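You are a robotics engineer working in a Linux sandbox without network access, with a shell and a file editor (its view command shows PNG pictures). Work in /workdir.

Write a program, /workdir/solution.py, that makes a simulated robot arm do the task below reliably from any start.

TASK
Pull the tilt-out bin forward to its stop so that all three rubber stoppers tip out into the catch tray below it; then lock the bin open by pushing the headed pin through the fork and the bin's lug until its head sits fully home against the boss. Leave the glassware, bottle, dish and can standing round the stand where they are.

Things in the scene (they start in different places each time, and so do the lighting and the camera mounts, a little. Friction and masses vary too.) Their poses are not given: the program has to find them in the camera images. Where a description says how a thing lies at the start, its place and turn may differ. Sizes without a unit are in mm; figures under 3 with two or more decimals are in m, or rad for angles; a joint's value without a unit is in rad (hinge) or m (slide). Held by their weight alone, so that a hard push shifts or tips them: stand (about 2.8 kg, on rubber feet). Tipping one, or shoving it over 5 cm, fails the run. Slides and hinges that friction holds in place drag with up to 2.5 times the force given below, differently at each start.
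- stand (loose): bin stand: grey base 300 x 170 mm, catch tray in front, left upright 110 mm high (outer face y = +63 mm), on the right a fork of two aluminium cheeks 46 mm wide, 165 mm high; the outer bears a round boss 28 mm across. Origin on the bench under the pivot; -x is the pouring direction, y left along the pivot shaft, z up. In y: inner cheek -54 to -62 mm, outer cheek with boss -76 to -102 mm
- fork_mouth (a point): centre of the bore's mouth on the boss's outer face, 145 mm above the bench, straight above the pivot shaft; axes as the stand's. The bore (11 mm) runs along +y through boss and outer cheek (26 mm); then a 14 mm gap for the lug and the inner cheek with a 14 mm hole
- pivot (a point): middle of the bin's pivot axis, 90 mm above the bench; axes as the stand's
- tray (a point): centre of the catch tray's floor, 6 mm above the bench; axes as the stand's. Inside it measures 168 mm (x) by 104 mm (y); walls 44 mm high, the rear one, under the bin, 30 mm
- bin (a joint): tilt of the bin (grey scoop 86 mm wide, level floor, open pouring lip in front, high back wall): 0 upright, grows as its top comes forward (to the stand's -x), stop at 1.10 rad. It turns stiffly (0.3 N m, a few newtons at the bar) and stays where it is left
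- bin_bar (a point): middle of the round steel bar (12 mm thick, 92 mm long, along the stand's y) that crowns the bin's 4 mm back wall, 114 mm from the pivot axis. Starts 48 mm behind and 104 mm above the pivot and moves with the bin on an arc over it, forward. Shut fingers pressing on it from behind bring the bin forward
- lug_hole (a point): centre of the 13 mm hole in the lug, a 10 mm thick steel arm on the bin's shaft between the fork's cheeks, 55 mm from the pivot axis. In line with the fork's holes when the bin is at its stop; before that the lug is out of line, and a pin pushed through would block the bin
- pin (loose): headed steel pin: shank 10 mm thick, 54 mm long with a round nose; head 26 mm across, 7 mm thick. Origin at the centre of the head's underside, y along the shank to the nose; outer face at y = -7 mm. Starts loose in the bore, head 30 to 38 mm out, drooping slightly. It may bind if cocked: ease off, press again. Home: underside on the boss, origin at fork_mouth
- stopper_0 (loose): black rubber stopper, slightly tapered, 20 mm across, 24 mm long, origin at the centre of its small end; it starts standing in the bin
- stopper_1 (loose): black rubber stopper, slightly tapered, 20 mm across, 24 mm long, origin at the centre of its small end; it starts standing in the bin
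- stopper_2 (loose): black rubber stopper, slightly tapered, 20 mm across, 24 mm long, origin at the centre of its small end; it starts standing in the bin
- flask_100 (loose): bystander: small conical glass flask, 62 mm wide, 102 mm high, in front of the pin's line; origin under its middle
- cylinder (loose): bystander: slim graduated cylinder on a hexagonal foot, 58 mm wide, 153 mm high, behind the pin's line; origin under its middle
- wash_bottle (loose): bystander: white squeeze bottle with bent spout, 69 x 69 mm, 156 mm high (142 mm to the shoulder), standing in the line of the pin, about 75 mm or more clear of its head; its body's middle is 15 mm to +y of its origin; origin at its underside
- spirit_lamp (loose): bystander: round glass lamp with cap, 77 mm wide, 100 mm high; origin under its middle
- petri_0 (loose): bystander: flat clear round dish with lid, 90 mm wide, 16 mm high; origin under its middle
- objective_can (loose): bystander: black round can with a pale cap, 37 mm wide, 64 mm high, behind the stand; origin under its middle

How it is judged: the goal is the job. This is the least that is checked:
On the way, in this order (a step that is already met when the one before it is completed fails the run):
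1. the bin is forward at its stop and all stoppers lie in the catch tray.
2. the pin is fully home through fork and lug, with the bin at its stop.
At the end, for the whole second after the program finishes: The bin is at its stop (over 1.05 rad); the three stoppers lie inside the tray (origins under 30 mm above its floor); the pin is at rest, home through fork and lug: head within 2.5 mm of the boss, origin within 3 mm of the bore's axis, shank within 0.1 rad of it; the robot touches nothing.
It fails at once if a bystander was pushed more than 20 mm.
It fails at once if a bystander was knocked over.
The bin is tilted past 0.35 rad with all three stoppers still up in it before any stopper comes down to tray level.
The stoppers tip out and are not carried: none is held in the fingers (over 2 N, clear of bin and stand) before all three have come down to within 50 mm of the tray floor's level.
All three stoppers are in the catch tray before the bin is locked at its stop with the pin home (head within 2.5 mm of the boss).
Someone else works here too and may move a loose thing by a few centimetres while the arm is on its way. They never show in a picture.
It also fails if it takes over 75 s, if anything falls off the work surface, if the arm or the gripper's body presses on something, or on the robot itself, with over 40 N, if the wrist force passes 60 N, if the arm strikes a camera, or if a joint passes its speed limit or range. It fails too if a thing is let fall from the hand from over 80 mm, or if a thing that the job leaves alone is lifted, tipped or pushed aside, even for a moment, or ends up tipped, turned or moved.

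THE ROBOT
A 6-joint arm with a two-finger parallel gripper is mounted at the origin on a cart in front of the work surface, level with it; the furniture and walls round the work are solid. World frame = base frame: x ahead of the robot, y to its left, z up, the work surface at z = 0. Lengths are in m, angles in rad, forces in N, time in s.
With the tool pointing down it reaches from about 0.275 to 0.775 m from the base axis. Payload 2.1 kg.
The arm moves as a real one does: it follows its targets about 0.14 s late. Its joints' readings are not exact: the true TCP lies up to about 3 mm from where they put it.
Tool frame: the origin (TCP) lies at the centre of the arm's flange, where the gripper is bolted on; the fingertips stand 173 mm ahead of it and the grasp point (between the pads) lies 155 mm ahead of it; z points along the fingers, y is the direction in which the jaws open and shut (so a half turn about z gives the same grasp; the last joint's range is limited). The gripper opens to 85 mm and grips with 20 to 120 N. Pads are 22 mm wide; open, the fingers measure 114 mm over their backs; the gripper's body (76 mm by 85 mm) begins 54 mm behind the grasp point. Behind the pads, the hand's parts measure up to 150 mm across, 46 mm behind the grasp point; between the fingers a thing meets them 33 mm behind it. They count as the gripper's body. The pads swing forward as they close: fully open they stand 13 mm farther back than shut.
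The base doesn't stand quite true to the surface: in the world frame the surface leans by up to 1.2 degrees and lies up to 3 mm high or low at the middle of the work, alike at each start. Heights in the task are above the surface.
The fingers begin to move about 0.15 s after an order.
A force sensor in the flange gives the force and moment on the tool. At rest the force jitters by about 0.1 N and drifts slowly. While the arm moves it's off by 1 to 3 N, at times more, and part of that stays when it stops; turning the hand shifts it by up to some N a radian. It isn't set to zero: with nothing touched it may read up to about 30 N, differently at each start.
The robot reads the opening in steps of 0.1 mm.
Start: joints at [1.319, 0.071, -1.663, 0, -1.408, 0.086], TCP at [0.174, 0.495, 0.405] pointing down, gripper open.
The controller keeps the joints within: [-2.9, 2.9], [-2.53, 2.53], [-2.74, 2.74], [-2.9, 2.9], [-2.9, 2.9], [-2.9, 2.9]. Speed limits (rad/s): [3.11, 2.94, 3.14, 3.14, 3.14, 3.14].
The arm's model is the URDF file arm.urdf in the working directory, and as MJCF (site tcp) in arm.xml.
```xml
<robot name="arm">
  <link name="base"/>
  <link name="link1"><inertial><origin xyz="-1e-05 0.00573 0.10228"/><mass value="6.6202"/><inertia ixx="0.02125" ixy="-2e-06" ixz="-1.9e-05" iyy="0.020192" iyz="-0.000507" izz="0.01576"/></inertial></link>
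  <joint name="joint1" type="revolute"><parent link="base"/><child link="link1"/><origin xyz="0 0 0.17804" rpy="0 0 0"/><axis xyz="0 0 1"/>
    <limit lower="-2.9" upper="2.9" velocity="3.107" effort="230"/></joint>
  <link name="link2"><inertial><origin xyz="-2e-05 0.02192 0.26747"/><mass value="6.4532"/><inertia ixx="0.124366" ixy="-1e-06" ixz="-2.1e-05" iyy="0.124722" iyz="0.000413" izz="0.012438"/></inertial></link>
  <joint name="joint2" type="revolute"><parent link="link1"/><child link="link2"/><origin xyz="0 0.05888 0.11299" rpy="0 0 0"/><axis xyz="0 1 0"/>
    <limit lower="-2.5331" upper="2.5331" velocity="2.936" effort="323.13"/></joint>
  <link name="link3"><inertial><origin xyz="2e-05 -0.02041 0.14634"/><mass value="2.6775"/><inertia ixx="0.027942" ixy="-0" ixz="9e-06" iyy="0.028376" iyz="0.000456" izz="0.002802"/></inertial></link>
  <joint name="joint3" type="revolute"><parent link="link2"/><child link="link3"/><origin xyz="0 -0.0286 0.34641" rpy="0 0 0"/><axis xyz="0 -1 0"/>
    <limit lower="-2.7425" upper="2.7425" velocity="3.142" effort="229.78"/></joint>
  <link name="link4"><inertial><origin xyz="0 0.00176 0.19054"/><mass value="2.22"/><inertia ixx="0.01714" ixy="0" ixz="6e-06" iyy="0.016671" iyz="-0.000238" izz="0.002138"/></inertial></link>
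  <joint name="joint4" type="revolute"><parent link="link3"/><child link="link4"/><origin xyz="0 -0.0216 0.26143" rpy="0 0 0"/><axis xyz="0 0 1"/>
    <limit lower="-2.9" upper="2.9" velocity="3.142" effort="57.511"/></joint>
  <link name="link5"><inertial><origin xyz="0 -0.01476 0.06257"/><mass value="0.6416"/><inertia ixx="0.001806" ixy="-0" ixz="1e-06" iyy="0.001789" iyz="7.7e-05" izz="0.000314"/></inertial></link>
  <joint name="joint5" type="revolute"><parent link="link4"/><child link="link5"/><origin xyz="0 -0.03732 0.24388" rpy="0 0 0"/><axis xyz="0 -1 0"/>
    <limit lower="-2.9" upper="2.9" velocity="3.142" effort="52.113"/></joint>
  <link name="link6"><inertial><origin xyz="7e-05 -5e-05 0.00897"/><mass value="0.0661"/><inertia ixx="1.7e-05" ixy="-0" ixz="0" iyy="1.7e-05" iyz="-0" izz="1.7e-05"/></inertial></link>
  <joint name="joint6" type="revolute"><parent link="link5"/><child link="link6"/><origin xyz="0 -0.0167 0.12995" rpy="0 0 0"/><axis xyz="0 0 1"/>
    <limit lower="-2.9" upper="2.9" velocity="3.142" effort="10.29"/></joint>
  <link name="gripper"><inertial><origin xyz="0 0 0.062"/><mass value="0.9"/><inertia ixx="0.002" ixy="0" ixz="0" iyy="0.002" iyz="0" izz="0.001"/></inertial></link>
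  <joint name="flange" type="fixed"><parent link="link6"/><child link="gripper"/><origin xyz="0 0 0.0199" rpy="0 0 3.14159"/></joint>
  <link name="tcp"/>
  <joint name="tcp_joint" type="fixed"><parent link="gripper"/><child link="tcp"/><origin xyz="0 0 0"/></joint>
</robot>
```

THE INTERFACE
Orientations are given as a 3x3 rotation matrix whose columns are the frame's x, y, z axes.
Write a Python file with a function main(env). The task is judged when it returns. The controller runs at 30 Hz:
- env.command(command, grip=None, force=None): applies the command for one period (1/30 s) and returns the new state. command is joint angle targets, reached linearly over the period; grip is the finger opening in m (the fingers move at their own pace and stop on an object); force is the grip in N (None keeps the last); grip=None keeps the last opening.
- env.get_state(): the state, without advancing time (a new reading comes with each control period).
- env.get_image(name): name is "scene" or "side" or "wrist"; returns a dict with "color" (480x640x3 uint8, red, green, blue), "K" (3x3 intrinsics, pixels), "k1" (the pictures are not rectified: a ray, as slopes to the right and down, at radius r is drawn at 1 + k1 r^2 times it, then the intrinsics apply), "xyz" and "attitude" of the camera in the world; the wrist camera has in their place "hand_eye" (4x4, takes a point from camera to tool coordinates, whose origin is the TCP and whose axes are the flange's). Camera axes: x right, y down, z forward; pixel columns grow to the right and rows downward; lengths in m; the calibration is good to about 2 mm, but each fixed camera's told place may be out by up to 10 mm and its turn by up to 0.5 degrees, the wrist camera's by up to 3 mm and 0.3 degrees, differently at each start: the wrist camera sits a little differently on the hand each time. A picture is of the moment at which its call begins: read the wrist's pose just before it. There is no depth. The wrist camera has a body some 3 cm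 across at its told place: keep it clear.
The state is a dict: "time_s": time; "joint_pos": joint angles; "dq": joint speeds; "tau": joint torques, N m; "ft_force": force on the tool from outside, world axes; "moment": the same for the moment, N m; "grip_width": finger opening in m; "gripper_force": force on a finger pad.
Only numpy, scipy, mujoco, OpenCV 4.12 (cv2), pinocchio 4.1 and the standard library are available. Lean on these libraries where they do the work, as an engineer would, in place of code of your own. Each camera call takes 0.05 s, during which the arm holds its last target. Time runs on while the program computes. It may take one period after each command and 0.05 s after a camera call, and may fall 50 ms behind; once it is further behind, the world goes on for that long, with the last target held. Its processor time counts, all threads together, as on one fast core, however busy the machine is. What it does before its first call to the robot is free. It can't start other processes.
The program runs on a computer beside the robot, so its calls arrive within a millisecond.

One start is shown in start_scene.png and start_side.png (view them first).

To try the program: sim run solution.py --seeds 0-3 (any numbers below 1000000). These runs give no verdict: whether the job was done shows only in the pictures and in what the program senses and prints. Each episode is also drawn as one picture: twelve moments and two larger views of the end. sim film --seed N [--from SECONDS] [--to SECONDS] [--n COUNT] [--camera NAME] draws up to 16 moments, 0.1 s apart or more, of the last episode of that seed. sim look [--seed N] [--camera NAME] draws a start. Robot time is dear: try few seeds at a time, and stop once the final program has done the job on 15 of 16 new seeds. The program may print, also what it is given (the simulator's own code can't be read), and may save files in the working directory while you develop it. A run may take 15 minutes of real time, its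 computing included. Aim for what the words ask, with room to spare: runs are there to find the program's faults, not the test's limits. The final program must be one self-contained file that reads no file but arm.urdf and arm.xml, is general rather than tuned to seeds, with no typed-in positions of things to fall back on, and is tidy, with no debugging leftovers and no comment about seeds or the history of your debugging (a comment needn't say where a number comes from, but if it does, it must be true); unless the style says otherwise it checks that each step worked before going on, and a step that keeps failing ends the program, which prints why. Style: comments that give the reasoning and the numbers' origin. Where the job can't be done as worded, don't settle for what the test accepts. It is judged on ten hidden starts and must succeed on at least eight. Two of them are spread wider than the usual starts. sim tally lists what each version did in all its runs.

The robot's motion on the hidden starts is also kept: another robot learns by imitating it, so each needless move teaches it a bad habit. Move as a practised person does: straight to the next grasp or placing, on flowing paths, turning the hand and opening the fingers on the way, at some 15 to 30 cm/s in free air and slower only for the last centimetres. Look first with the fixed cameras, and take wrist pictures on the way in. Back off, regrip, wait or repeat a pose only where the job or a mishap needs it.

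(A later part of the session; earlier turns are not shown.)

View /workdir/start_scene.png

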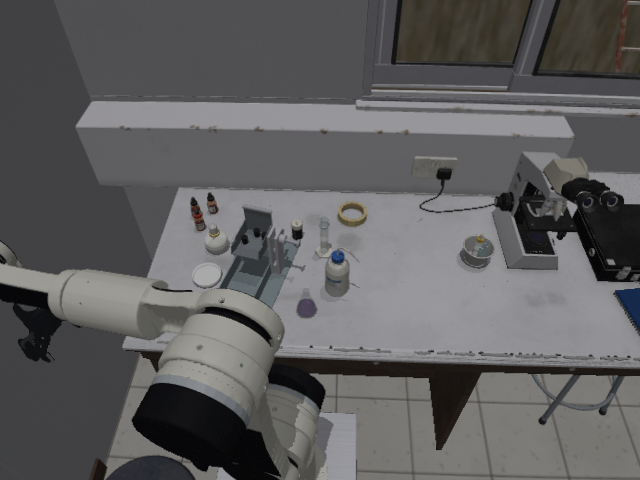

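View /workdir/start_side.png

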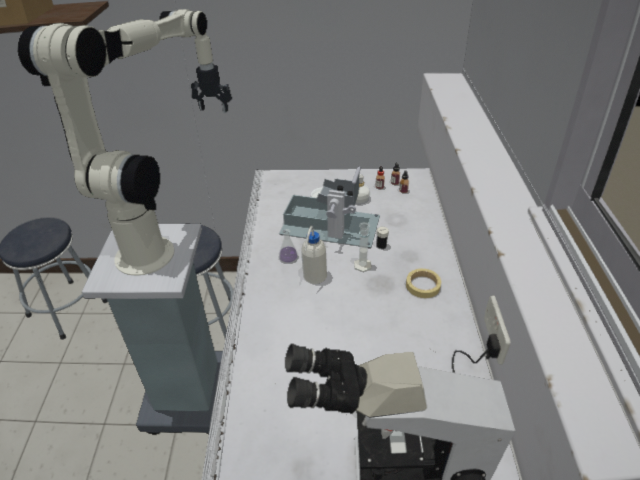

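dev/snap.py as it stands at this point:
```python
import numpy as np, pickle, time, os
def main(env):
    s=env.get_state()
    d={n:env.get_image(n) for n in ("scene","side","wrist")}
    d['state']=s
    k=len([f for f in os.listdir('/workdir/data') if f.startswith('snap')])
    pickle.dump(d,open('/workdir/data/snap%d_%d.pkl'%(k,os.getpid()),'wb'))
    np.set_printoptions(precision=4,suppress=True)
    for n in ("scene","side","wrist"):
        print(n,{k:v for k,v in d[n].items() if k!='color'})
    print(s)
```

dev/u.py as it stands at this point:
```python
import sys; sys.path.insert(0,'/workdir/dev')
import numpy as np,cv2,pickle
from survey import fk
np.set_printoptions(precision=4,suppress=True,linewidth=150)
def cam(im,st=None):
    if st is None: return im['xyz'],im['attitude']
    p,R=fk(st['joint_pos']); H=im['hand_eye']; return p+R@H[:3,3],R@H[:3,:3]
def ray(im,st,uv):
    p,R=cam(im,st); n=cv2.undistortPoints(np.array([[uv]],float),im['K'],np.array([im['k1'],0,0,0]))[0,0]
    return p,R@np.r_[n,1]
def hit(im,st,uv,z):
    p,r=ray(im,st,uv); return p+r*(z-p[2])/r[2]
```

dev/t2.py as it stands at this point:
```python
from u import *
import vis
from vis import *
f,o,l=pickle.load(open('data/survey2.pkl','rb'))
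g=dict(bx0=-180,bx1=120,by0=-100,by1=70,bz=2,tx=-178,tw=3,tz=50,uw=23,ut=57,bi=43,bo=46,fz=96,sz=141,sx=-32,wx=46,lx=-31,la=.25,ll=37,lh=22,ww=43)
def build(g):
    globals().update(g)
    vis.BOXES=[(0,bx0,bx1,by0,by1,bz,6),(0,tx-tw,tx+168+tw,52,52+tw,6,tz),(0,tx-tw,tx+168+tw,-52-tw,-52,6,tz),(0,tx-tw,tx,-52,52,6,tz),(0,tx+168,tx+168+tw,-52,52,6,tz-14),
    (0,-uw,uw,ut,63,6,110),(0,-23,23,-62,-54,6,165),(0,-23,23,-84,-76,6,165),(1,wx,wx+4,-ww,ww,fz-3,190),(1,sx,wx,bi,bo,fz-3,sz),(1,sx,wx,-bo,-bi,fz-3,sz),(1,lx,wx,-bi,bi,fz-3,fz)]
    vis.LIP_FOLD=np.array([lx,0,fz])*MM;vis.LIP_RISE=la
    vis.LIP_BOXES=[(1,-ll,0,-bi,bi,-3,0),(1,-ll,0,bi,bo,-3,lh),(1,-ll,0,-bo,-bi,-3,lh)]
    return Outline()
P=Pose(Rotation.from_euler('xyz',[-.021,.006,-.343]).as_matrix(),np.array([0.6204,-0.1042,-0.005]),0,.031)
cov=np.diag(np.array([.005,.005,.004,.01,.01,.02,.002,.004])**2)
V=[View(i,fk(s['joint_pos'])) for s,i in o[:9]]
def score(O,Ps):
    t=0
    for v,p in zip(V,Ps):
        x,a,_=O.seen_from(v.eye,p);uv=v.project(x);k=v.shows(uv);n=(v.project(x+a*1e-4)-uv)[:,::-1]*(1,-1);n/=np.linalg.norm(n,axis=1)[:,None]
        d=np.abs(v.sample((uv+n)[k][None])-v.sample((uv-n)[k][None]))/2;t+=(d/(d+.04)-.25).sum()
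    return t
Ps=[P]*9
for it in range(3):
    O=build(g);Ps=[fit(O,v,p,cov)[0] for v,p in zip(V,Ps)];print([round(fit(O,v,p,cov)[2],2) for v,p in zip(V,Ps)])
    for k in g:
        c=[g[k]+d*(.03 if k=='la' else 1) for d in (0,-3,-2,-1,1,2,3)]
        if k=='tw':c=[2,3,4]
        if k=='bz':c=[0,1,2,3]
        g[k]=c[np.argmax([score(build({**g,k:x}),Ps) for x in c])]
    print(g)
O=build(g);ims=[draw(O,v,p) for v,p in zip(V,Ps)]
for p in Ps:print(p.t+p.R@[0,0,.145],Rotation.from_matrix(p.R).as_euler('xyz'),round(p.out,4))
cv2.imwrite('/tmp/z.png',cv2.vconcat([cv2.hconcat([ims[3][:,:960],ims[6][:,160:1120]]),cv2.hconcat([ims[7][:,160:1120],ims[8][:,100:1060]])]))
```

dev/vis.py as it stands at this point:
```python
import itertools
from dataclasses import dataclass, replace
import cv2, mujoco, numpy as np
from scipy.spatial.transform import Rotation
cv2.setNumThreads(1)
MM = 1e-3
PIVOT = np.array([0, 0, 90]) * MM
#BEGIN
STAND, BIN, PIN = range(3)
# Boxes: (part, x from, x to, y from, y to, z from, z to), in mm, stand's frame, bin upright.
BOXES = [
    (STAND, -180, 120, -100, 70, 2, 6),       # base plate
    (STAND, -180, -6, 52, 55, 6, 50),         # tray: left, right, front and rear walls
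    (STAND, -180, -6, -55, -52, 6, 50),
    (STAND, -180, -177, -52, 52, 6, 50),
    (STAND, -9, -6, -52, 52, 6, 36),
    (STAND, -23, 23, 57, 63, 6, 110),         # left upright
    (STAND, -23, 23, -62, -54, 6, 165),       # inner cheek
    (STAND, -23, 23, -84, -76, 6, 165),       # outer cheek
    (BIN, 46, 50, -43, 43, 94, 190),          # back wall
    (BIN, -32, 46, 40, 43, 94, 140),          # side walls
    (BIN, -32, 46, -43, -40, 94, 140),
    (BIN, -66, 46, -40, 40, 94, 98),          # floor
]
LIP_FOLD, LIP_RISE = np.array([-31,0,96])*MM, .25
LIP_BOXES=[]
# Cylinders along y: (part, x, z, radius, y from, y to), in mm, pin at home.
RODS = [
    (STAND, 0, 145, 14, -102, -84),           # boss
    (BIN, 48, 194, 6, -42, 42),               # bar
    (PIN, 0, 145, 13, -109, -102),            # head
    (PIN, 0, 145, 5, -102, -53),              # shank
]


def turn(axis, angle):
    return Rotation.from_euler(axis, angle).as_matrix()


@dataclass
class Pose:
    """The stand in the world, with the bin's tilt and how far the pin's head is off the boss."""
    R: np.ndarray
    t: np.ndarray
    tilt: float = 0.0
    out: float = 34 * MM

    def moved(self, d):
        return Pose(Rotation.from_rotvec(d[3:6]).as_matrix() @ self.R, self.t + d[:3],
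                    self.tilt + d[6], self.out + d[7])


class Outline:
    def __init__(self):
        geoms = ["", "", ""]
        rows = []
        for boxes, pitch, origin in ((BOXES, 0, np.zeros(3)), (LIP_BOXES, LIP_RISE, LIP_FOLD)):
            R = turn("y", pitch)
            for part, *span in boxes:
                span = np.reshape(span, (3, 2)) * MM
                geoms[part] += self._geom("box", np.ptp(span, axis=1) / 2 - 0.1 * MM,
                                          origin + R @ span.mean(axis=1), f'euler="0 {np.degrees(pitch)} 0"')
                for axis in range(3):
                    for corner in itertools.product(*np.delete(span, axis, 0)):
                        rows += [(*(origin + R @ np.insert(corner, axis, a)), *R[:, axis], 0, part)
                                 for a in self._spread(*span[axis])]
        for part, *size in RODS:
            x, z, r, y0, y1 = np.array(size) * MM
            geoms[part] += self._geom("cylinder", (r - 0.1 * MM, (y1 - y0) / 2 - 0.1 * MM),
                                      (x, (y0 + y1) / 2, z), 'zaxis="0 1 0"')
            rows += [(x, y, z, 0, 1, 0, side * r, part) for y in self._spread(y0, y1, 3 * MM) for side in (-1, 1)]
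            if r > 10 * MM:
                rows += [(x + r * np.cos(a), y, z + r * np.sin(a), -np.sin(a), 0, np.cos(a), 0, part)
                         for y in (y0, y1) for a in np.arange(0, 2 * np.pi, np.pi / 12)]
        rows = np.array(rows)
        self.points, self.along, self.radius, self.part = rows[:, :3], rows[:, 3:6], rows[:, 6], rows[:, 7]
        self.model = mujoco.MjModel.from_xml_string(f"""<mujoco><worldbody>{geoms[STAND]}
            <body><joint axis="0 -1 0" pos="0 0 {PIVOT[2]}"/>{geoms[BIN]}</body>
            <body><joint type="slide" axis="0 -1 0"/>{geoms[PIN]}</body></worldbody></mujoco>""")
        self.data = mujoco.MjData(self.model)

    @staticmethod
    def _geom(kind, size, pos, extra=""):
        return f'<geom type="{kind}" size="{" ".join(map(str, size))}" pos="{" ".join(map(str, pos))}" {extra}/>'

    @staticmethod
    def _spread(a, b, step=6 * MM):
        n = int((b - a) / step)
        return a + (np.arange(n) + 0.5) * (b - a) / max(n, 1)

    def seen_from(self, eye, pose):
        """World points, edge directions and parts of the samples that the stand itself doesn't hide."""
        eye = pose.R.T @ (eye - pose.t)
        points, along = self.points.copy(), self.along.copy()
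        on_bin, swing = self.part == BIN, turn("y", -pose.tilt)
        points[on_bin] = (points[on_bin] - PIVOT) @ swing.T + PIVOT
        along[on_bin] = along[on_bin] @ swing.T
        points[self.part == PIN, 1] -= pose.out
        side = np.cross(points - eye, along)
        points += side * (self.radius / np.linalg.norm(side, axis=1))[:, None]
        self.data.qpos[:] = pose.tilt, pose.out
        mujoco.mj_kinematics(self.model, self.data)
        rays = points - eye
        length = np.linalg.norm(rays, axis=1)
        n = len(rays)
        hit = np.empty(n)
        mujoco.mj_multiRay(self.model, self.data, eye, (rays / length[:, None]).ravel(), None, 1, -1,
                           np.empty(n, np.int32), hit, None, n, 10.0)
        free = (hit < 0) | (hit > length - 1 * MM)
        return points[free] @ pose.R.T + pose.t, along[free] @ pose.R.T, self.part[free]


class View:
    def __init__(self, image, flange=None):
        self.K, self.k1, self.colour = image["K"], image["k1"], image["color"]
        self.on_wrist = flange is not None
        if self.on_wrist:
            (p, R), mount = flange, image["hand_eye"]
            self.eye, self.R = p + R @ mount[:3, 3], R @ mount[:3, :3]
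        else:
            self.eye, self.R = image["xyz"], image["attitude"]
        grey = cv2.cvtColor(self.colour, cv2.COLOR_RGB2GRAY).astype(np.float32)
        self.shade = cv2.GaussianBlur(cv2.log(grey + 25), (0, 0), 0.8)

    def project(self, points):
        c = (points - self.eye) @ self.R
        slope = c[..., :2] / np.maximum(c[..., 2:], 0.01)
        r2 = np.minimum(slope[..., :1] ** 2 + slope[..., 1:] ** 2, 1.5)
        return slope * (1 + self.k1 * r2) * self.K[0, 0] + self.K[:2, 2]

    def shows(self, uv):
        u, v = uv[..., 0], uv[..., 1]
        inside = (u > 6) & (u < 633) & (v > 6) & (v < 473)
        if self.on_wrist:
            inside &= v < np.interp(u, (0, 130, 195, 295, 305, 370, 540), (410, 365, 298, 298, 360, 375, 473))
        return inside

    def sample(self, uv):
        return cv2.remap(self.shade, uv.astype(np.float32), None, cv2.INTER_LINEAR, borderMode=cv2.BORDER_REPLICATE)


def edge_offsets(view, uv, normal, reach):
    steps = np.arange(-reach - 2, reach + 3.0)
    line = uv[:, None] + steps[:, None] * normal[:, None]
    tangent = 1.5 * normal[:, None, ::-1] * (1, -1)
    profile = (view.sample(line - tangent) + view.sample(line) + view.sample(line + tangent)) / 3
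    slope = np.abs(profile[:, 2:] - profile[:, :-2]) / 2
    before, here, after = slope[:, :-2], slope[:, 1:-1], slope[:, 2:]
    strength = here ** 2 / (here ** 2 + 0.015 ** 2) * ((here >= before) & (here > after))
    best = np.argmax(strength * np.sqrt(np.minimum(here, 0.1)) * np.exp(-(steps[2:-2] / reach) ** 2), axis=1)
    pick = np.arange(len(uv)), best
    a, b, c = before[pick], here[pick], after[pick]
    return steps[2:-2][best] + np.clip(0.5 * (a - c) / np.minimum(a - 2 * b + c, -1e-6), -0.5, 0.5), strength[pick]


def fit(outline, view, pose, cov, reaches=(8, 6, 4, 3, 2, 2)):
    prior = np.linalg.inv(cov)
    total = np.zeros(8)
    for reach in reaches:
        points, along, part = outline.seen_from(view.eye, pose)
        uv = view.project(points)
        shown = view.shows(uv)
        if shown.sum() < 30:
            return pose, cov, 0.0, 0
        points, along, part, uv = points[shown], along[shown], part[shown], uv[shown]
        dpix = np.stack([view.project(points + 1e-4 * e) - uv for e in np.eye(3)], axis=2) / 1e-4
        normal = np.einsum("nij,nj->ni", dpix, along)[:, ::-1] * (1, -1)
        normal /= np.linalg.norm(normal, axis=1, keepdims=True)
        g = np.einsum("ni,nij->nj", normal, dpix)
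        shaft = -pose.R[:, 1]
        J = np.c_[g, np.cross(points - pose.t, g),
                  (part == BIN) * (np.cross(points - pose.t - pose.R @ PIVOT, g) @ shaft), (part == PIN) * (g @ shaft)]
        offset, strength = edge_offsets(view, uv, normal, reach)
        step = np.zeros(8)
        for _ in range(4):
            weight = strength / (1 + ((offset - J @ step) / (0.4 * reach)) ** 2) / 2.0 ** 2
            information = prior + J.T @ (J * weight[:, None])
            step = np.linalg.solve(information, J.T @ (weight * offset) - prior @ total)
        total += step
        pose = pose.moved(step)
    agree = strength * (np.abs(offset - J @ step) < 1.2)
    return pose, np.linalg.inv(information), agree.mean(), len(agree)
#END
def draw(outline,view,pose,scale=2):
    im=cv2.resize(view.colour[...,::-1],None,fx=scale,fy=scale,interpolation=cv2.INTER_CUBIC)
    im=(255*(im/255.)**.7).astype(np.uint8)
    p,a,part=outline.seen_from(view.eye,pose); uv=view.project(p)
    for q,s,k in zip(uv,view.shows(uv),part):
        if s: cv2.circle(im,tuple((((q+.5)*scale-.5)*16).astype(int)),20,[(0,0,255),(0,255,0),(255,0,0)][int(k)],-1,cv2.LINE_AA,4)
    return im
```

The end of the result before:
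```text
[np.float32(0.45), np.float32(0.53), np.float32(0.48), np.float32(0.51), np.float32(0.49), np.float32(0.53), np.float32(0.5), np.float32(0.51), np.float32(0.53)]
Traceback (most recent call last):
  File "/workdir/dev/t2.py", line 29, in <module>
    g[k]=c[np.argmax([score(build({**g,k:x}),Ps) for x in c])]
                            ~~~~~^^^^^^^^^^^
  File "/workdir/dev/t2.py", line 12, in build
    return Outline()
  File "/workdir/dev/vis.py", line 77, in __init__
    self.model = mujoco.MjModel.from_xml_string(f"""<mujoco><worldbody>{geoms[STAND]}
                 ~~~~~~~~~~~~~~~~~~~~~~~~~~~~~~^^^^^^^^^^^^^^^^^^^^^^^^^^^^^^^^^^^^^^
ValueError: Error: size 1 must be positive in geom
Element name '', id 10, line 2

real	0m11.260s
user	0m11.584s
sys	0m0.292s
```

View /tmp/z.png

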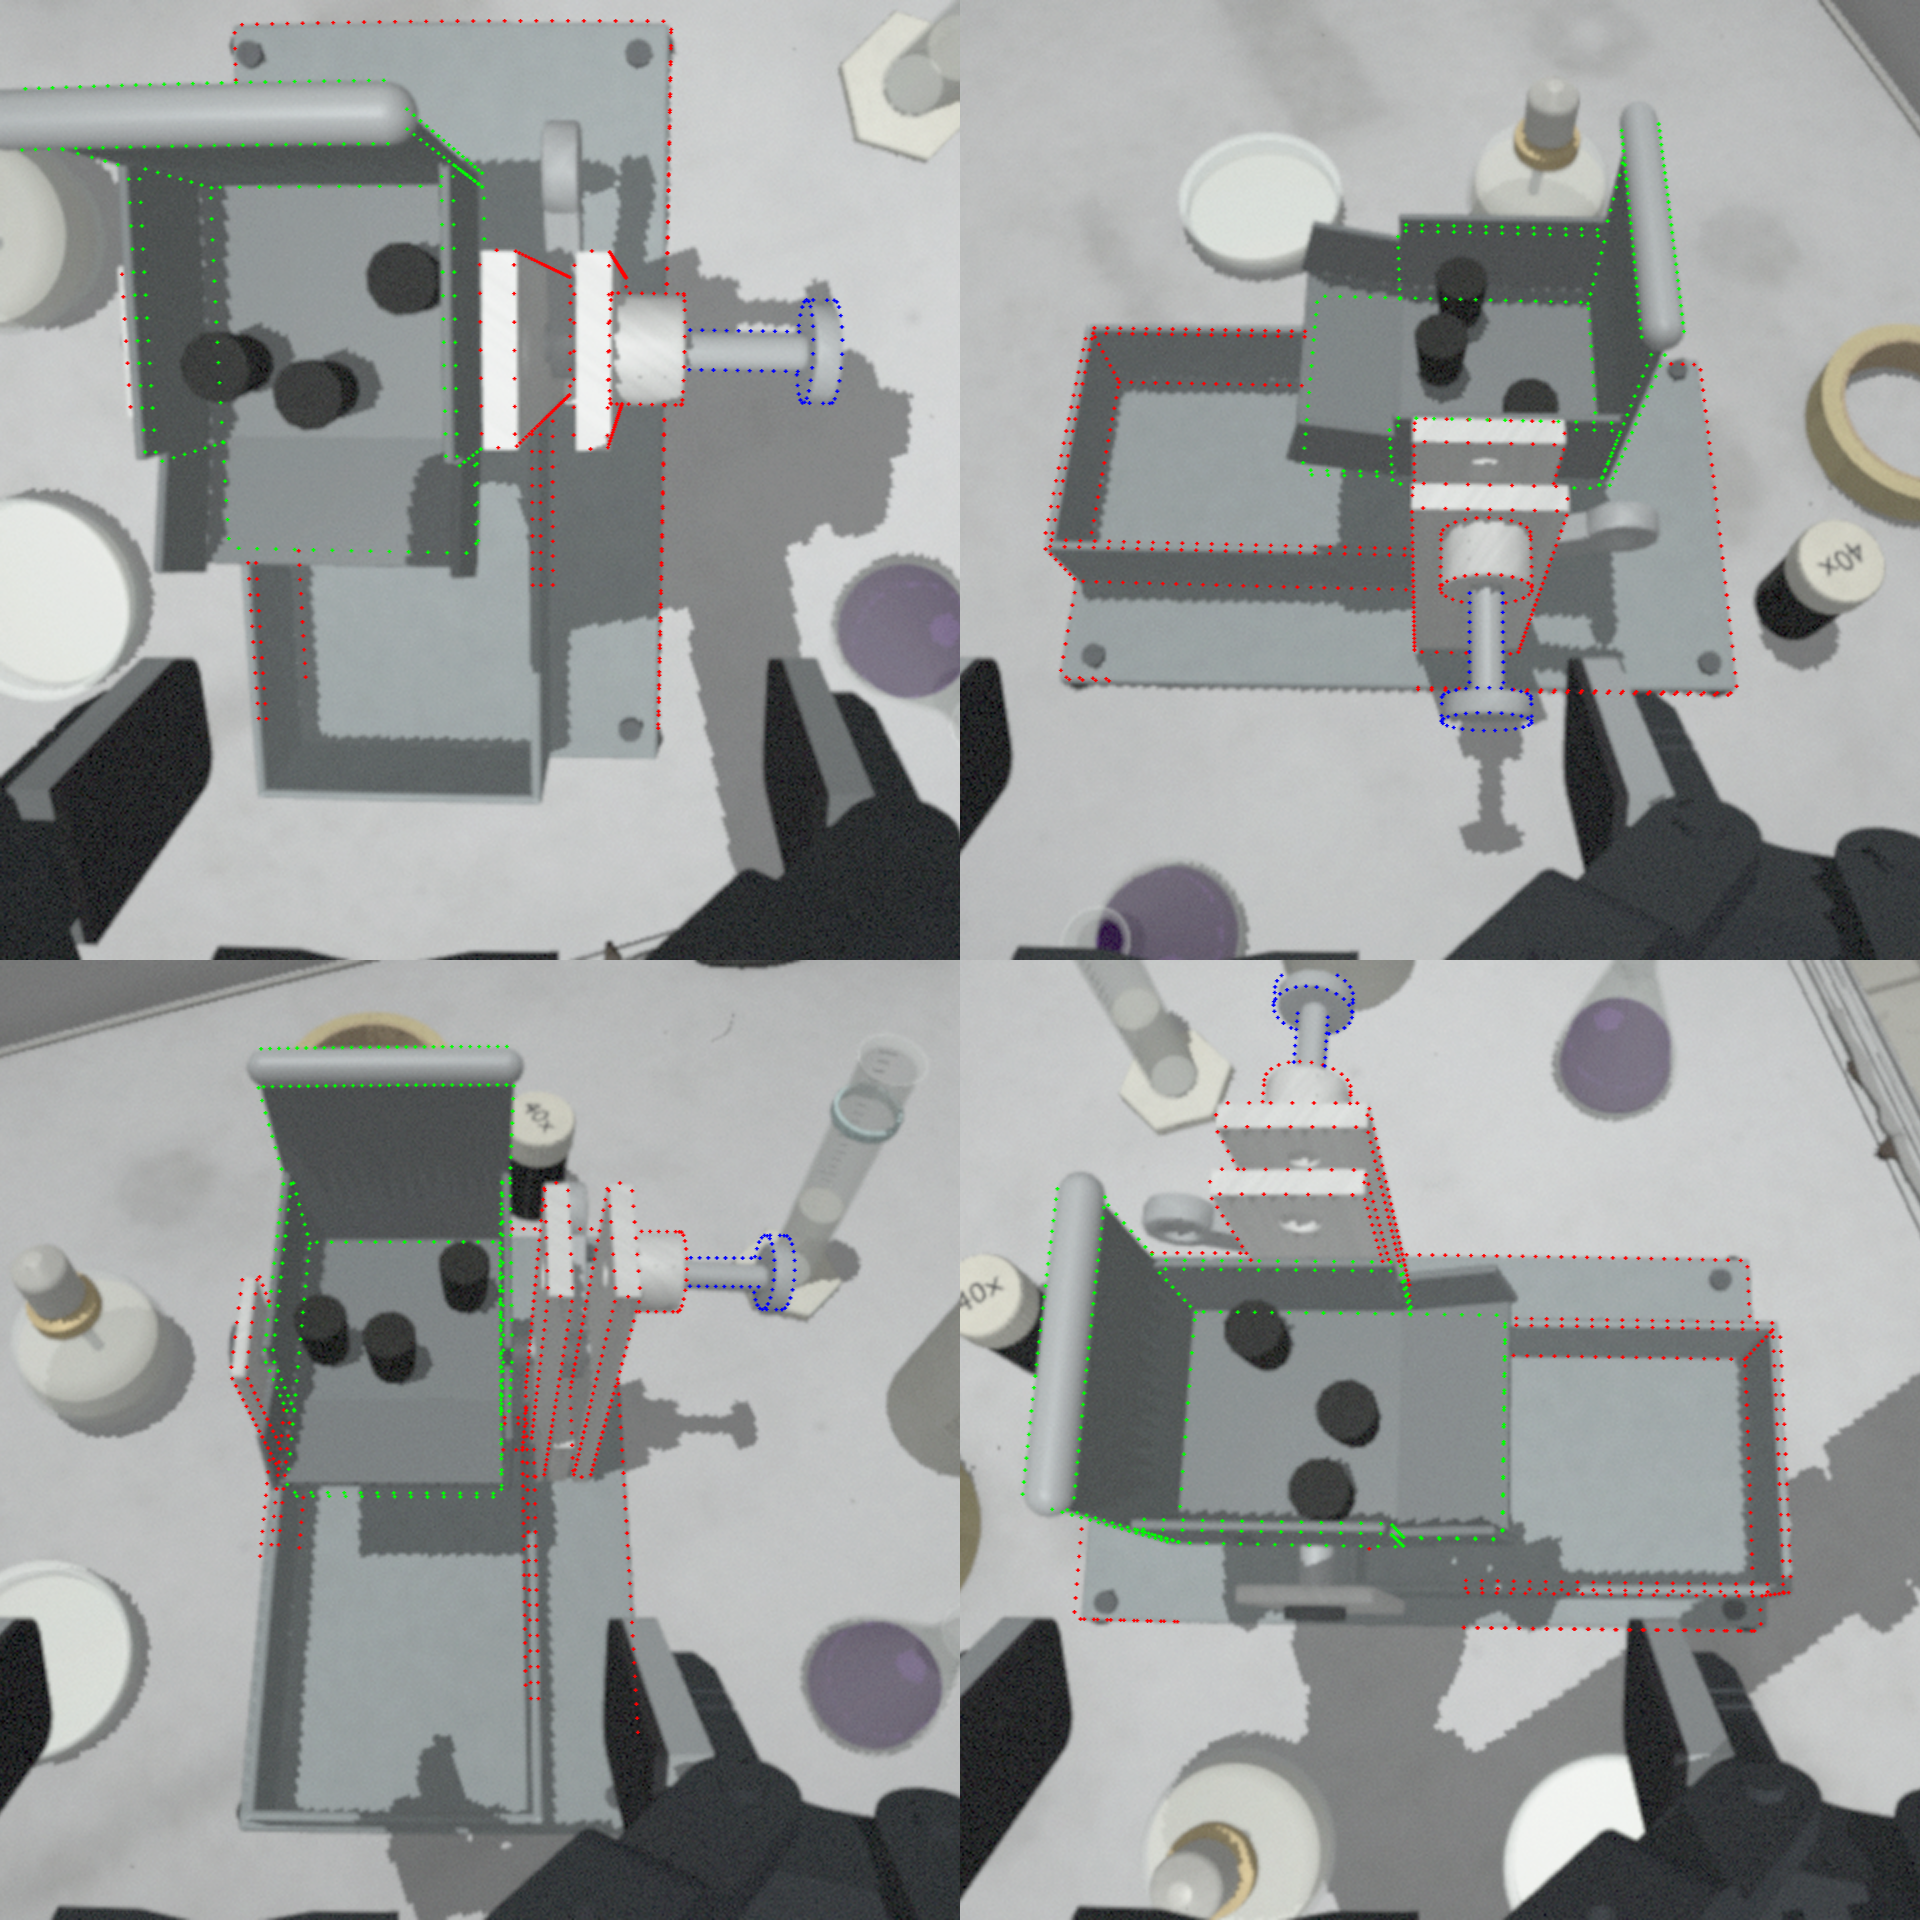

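```bash
cd /workdir; sed -i 's/bi=43,bo=46,/bi=42,/; s/    globals().update(g)/    globals().update(g);bo=bi+3/; s/if k==.tw.:c=.*/if k in("tw","bz","ut"):continue/' dev/t2.py; time python dev/t2.py
```

View /tmp/z.png

```text
[np.float32(0.45), np.float32(0.52), np.float32(0.49), np.float32(0.49), np.float32(0.49), np.float32(0.54), np.float32(0.49), np.float32(0.52), np.float32(0.54)]
{'bx0': -181, 'bx1': 120, 'by0': -101, 'by1': 70, 'bz': 2, 'tx': -176, 'tw': 3, 'tz': 52, 'uw': 24, 'ut': 57, 'bi': 40, 'fz': 99, 'sz': 144, 'sx': -32, 'wx': 46, 'lx': -33, 'la': 0.33999999999999997, 'll': 37, 'lh': 25, 'ww': 44}
[np.float32(0.5), np.float32(0.59), np.float32(0.6), np.float32(0.58), np.float32(0.49), np.float32(0.6), np.float32(0.53), np.float32(0.6), np.float32(0.64)]
{'bx0': -181, 'bx1': 120, 'by0': -101, 'by1': 70, 'bz': 2, 'tx': -174, 'tw': 3, 'tz': 52, 'uw': 24, 'ut': 57, 'bi': 40, 'fz': 102, 'sz': 145, 'sx': -32, 'wx': 46, 'lx': -33, 'la': 0.37, 'll': 37, 'lh': 27, 'ww': 43}
[np.float32(0.54), np.float32(0.62), np.float32(0.64), np.float32(0.59), np.float32(0.51), np.float32(0.67), np.float32(0.52), np.float32(0.65), np.float32(0.68)]
{'bx0': -180, 'bx1': 120, 'by0': -101, 'by1': 69, 'bz': 2, 'tx': -174, 'tw': 3, 'tz': 52, 'uw': 23, 'ut': 57, 'bi': 40, 'fz': 102, 'sz': 145, 'sx': -32, 'wx': 46, 'lx': -33, 'la': 0.37, 'll': 36, 'lh': 27, 'ww': 43}
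[ 0.6186 -0.1005  0.1386] [-0.0154  0.0105 -0.3434] 0.031
[ 0.6204 -0.1001  0.1419] [-0.0111  0.0033 -0.3445] 0.0302
[ 0.6192 -0.1015  0.1399] [-0.0101  0.0054 -0.343 ] 0.0299
[ 0.6207 -0.101   0.142 ] [-0.015   0.0121 -0.3456] 0.0309
[ 0.6219 -0.1002  0.141 ] [-0.0219  0.0118 -0.3405] 0.0341
[ 0.6225 -0.1032  0.1422] [-0.0197  0.0126 -0.3426] 0.0307
[ 0.6245 -0.104   0.1425] [-0.0234  0.0077 -0.3464] 0.0331
[ 0.6192 -0.1013  0.1392] [-0.0096  0.0114 -0.3406] 0.0301
[ 0.6216 -0.1     0.1392] [-0.0195  0.0083 -0.3438] 0.0287

real	0m40.467s
user	0m39.952s
sys	0m1.120s
```

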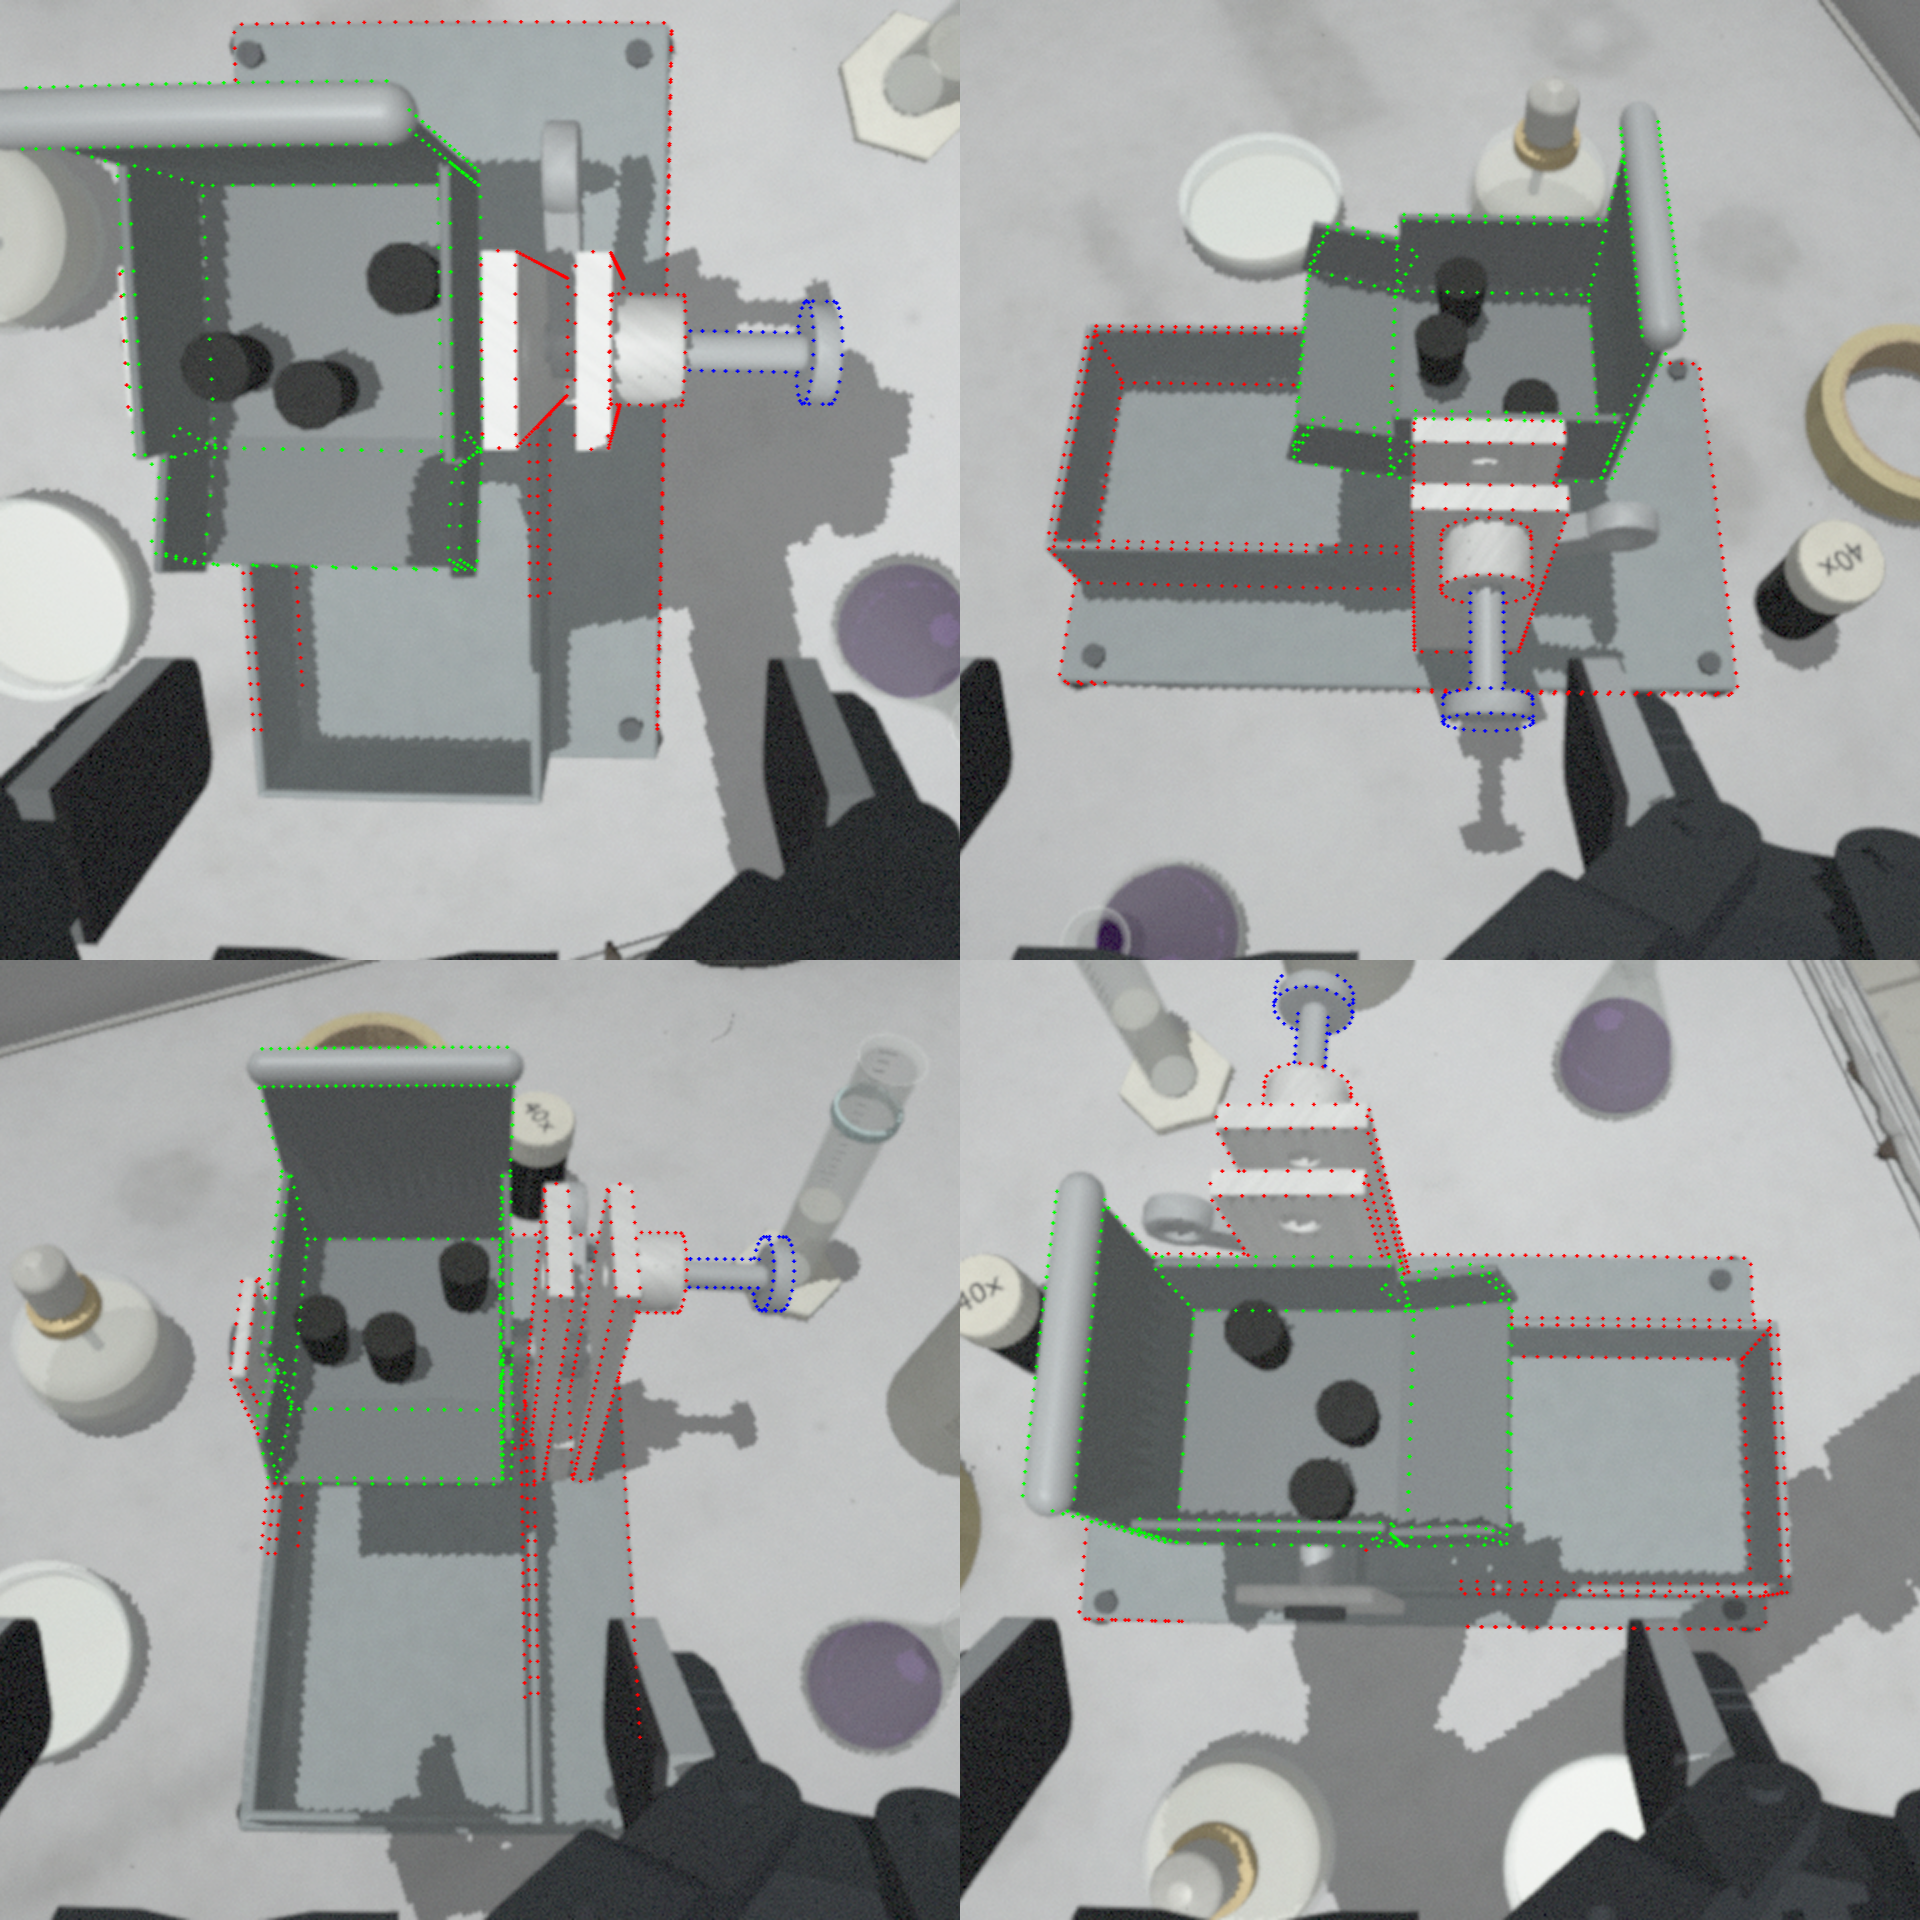

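```bash
cd /workdir; sed -i '/set_printoptions/,$d' dev/snap.py; sim run dev/snap.py --seeds 20-35 | tail -1
python - <<'E'
s=open('dev/vis.py').read()
a=s.index("BOXES = ["); b=s.index("# Cylinders")
s=s[:a]+'''BOXES = [
    (STAND, -180, 120, -100, 70, 2, 6),       # base plate
    (STAND, -177, -3, 52, 55, 6, 51),         # tray: left, right, front and rear walls
    (STAND, -177, -3, -55, -52, 6, 51),
    (STAND, -177, -174, -52, 52, 6, 51),
    (STAND, -6, -3, -52, 52, 6, 36),
    (STAND, -23, 23, 57, 63, 6, 110),         # left upright
    (STAND, -23, 23, -62, -54, 6, 165),       # inner cheek
    (STAND, -23, 23, -84, -76, 6, 165),       # outer cheek
    (BIN, 46, 50, -43, 43, 99, 190),          # back wall
    (BIN, -32, 46, 40, 43, 99, 145),          # side walls
    (BIN, -32, 46, -43, -40, 99, 145),
    (BIN, -30, 46, -40, 40, 99, 102),         # floor
]
LIP_FOLD, LIP_RISE = np.array([-30, 0, 102]) * MM, 0.35
LIP_BOXES = [(BIN, -40, 0, -40, 40, -3, 0), (BIN, -40, 0, 40, 43, -3, 26), (BIN, -40, 0, -43, -40, -3, 26)]
'''+s[b:]
s=s.replace("6, -42, 42)","6, -40, 40)")
s=s.replace("#END",'''

def search(outline, view, pose, half, step, yaws, count=100):
    """Edge score of the stand shifted over a grid on the bench and turned by each of `yaws`."""
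    axes = [np.arange(-round(h / step), round(h / step) + 1) * step for h in half]
    shifts = np.stack(np.meshgrid(*axes, [0], indexing="ij"), axis=-1).reshape(-1, 3)
    scale = view.K[0, 0] / np.linalg.norm(pose.t + (0, 0, 0.1) - view.eye)
    shrink = max(1, int(0.5 * step * scale))
    maps = view.edge_maps(shrink)
    _, height, width = maps.shape
    drift = (shifts @ view.R).astype(np.float32).T[:, None]
    scores = np.zeros((len(yaws), len(shifts)))
    points, along, _ = outline.seen_from(view.eye, pose)
    for i, yaw in enumerate(yaws):
        R = turn("z", yaw)
        p, a = (points - pose.t) @ R.T + pose.t, along @ R.T
        run = view.project(p + a * MM) - view.project(p)
        length = np.cumsum(np.linalg.norm(run, axis=1))
        pick = np.searchsorted(length, (np.arange(count) + 0.5) / count * length[-1])
        slant = np.round(np.arctan2(run[pick, 1], run[pick, 0]) * len(maps) / np.pi).astype(np.int32) % len(maps)
        u, v = view.pixels(*(((p[pick] - view.eye) @ view.R).astype(np.float32).T[..., None] + drift))
        u = np.clip((u + 0.5) / shrink, 0, width - 1).astype(np.int32)
        v = np.clip((v + 0.5) / shrink, 0, height - 1).astype(np.int32)
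        scores[i] = maps.take((slant[:, None] * height + v) * width + u).mean(axis=0)
    return scores.reshape(len(yaws), len(axes[0]), len(axes[1])), axes
#END''')
a=s.index("    def project("); b=s.index("    def shows")
s=s[:a]+'''    def pixels(self, x, y, z):
        z = np.maximum(z, 0.01)
        x, y = x / z, y / z
        gain = (1 + float(self.k1) * np.minimum(x * x + y * y, 1.5)) * float(self.K[0, 0])
        return x * gain + float(self.K[0, 2]), y * gain + float(self.K[1, 2])

    def project(self, points):
        return np.stack(self.pixels(*((points - self.eye) @ self.R).T), axis=-1)

    def edge_maps(self, shrink):
        if shrink not in self.maps:
            shade = cv2.resize(self.shade, None, fx=1 / shrink, fy=1 / shrink, interpolation=cv2.INTER_AREA)
            gx, gy = (cv2.Sobel(shade, -1, *d, scale=1 / 8) for d in ((1, 0), (0, 1)))
            across = [np.abs(gy * float(np.cos(a)) - gx * float(np.sin(a))) for a in np.arange(8) * np.pi / 8]
            maps = []
            for k in range(8):
                edge = np.maximum(across[k] - 1.5 * across[k - 4], 0)
                edge = cv2.dilate(edge / (edge + 0.02), np.ones((2, 2)))
                maps.append(edge - cv2.blur(edge, (15, 15)))
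            self.maps[shrink] = np.array(maps)
        return self.maps[shrink]

'''+s[b:]
s=s.replace("        self.on_wrist =","        self.maps = {}\n        self.on_wrist =")
open('dev/vis.py','w').write(s)
E
cat > dev/t3.py <<'E'
from u import *
from vis import *
import glob,time
from scipy.ndimage import maximum_filter
O=Outline();ims=[]
for f in sorted(glob.glob('data/snap*')):
    d=pickle.load(open(f,'rb'));t=time.time()
    V=[View(d[n]) for n in('scene','side')]
    P=Pose(np.eye(3),np.array([.58,.03,0]));yaws=np.arange(-8,9)*.08
    S=[search(O,v,P,(.22,.36),.008,yaws) for v in V];ax=S[0][1]
    T=sum(maximum_filter(s,(1,3,3)) for s,_ in S);t=time.time()-t
    r=''
    for s in (S[0][0],S[1][0],T):
        k=np.unravel_index(s.argmax(),s.shape);s2=s.copy();s2[:,max(0,k[1]-5):k[1]+6,max(0,k[2]-5):k[2]+6]=0
        r+='| %.3f %.3f %5.2f  %.2f/%.2f '%(P.t[0]+ax[0][k[1]],P.t[1]+ax[1][k[2]],yaws[k[0]],s.max(),s2.max())
    print(r,round(t,2))
E
python dev/t3.py
```

```text
16 run
| 0.620 0.198  0.32  0.20/0.12 | 0.636 0.174  0.24  0.23/0.15 | 0.628 0.190  0.32  0.41/0.23  1.11
| 0.516 0.126 -0.32  0.16/0.10 | 0.532 0.110 -0.32  0.19/0.12 | 0.524 0.118 -0.32  0.34/0.20  0.75
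| 0.660 0.094  0.08  0.24/0.13 | 0.668 0.094  0.08  0.22/0.13 | 0.660 0.086  0.08  0.46/0.27  0.94
| 0.628 -0.050 -0.16  0.24/0.16 | 0.628 -0.034 -0.16  0.30/0.15 | 0.620 -0.042 -0.16  0.54/0.27  0.69
| 0.572 -0.106  0.00  0.21/0.12 | 0.572 -0.122  0.00  0.25/0.18 | 0.564 -0.114  0.00  0.46/0.28  0.69
| 0.548 0.158 -0.16  0.16/0.11 | 0.564 0.166 -0.16  0.24/0.16 | 0.556 0.158 -0.16  0.41/0.26  0.68
| 0.636 0.078  0.08  0.23/0.14 | 0.652 0.070  0.08  0.25/0.15 | 0.644 0.070  0.08  0.48/0.26  0.71
| 0.572 0.102  0.32  0.16/0.11 | 0.580 0.094  0.24  0.25/0.12 | 0.564 0.094  0.32  0.40/0.23  0.71
| 0.628 0.014 -0.16  0.19/0.11 | 0.636 0.014 -0.24  0.17/0.12 | 0.628 0.006 -0.16  0.37/0.20  0.69
| 0.612 -0.106 -0.32  0.21/0.11 | 0.620 -0.106 -0.32  0.28/0.15 | 0.612 -0.114 -0.32  0.48/0.22  0.69
| 0.564 -0.026 -0.24  0.23/0.11 | 0.556 -0.026 -0.24  0.21/0.12 | 0.556 -0.034 -0.24  0.44/0.21  0.7
| 0.548 -0.082  0.16  0.21/0.14 | 0.564 -0.082  0.08  0.29/0.17 | 0.556 -0.090  0.16  0.47/0.29  0.74
| 0.556 0.094 -0.32  0.16/0.11 | 0.540 0.070 -0.32  0.26/0.13 | 0.548 0.086 -0.32  0.41/0.20  0.99
| 0.524 -0.090  0.00  0.19/0.11 | 0.524 -0.090  0.08  0.17/0.12 | 0.516 -0.098  0.00  0.36/0.23  0.86
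| 0.636 0.070  0.00  0.21/0.13 | 0.644 0.038  0.00  0.30/0.17 | 0.636 0.030  0.00  0.42/0.32  0.92
| 0.596 0.006  0.16  0.26/0.13 | 0.604 -0.018  0.16  0.26/0.14 | 0.596 -0.010  0.16  0.50/0.23  0.75
| 0.580 -0.130 -0.08  0.21/0.12 | 0.604 -0.114 -0.08  0.24/0.13 | 0.588 -0.122 -0.08  0.43/0.23  1.01
| 0.540 -0.002 -0.08  0.20/0.13 | 0.556 -0.018 -0.16  0.25/0.17 | 0.540 -0.010 -0.08  0.40/0.27  0.99
```

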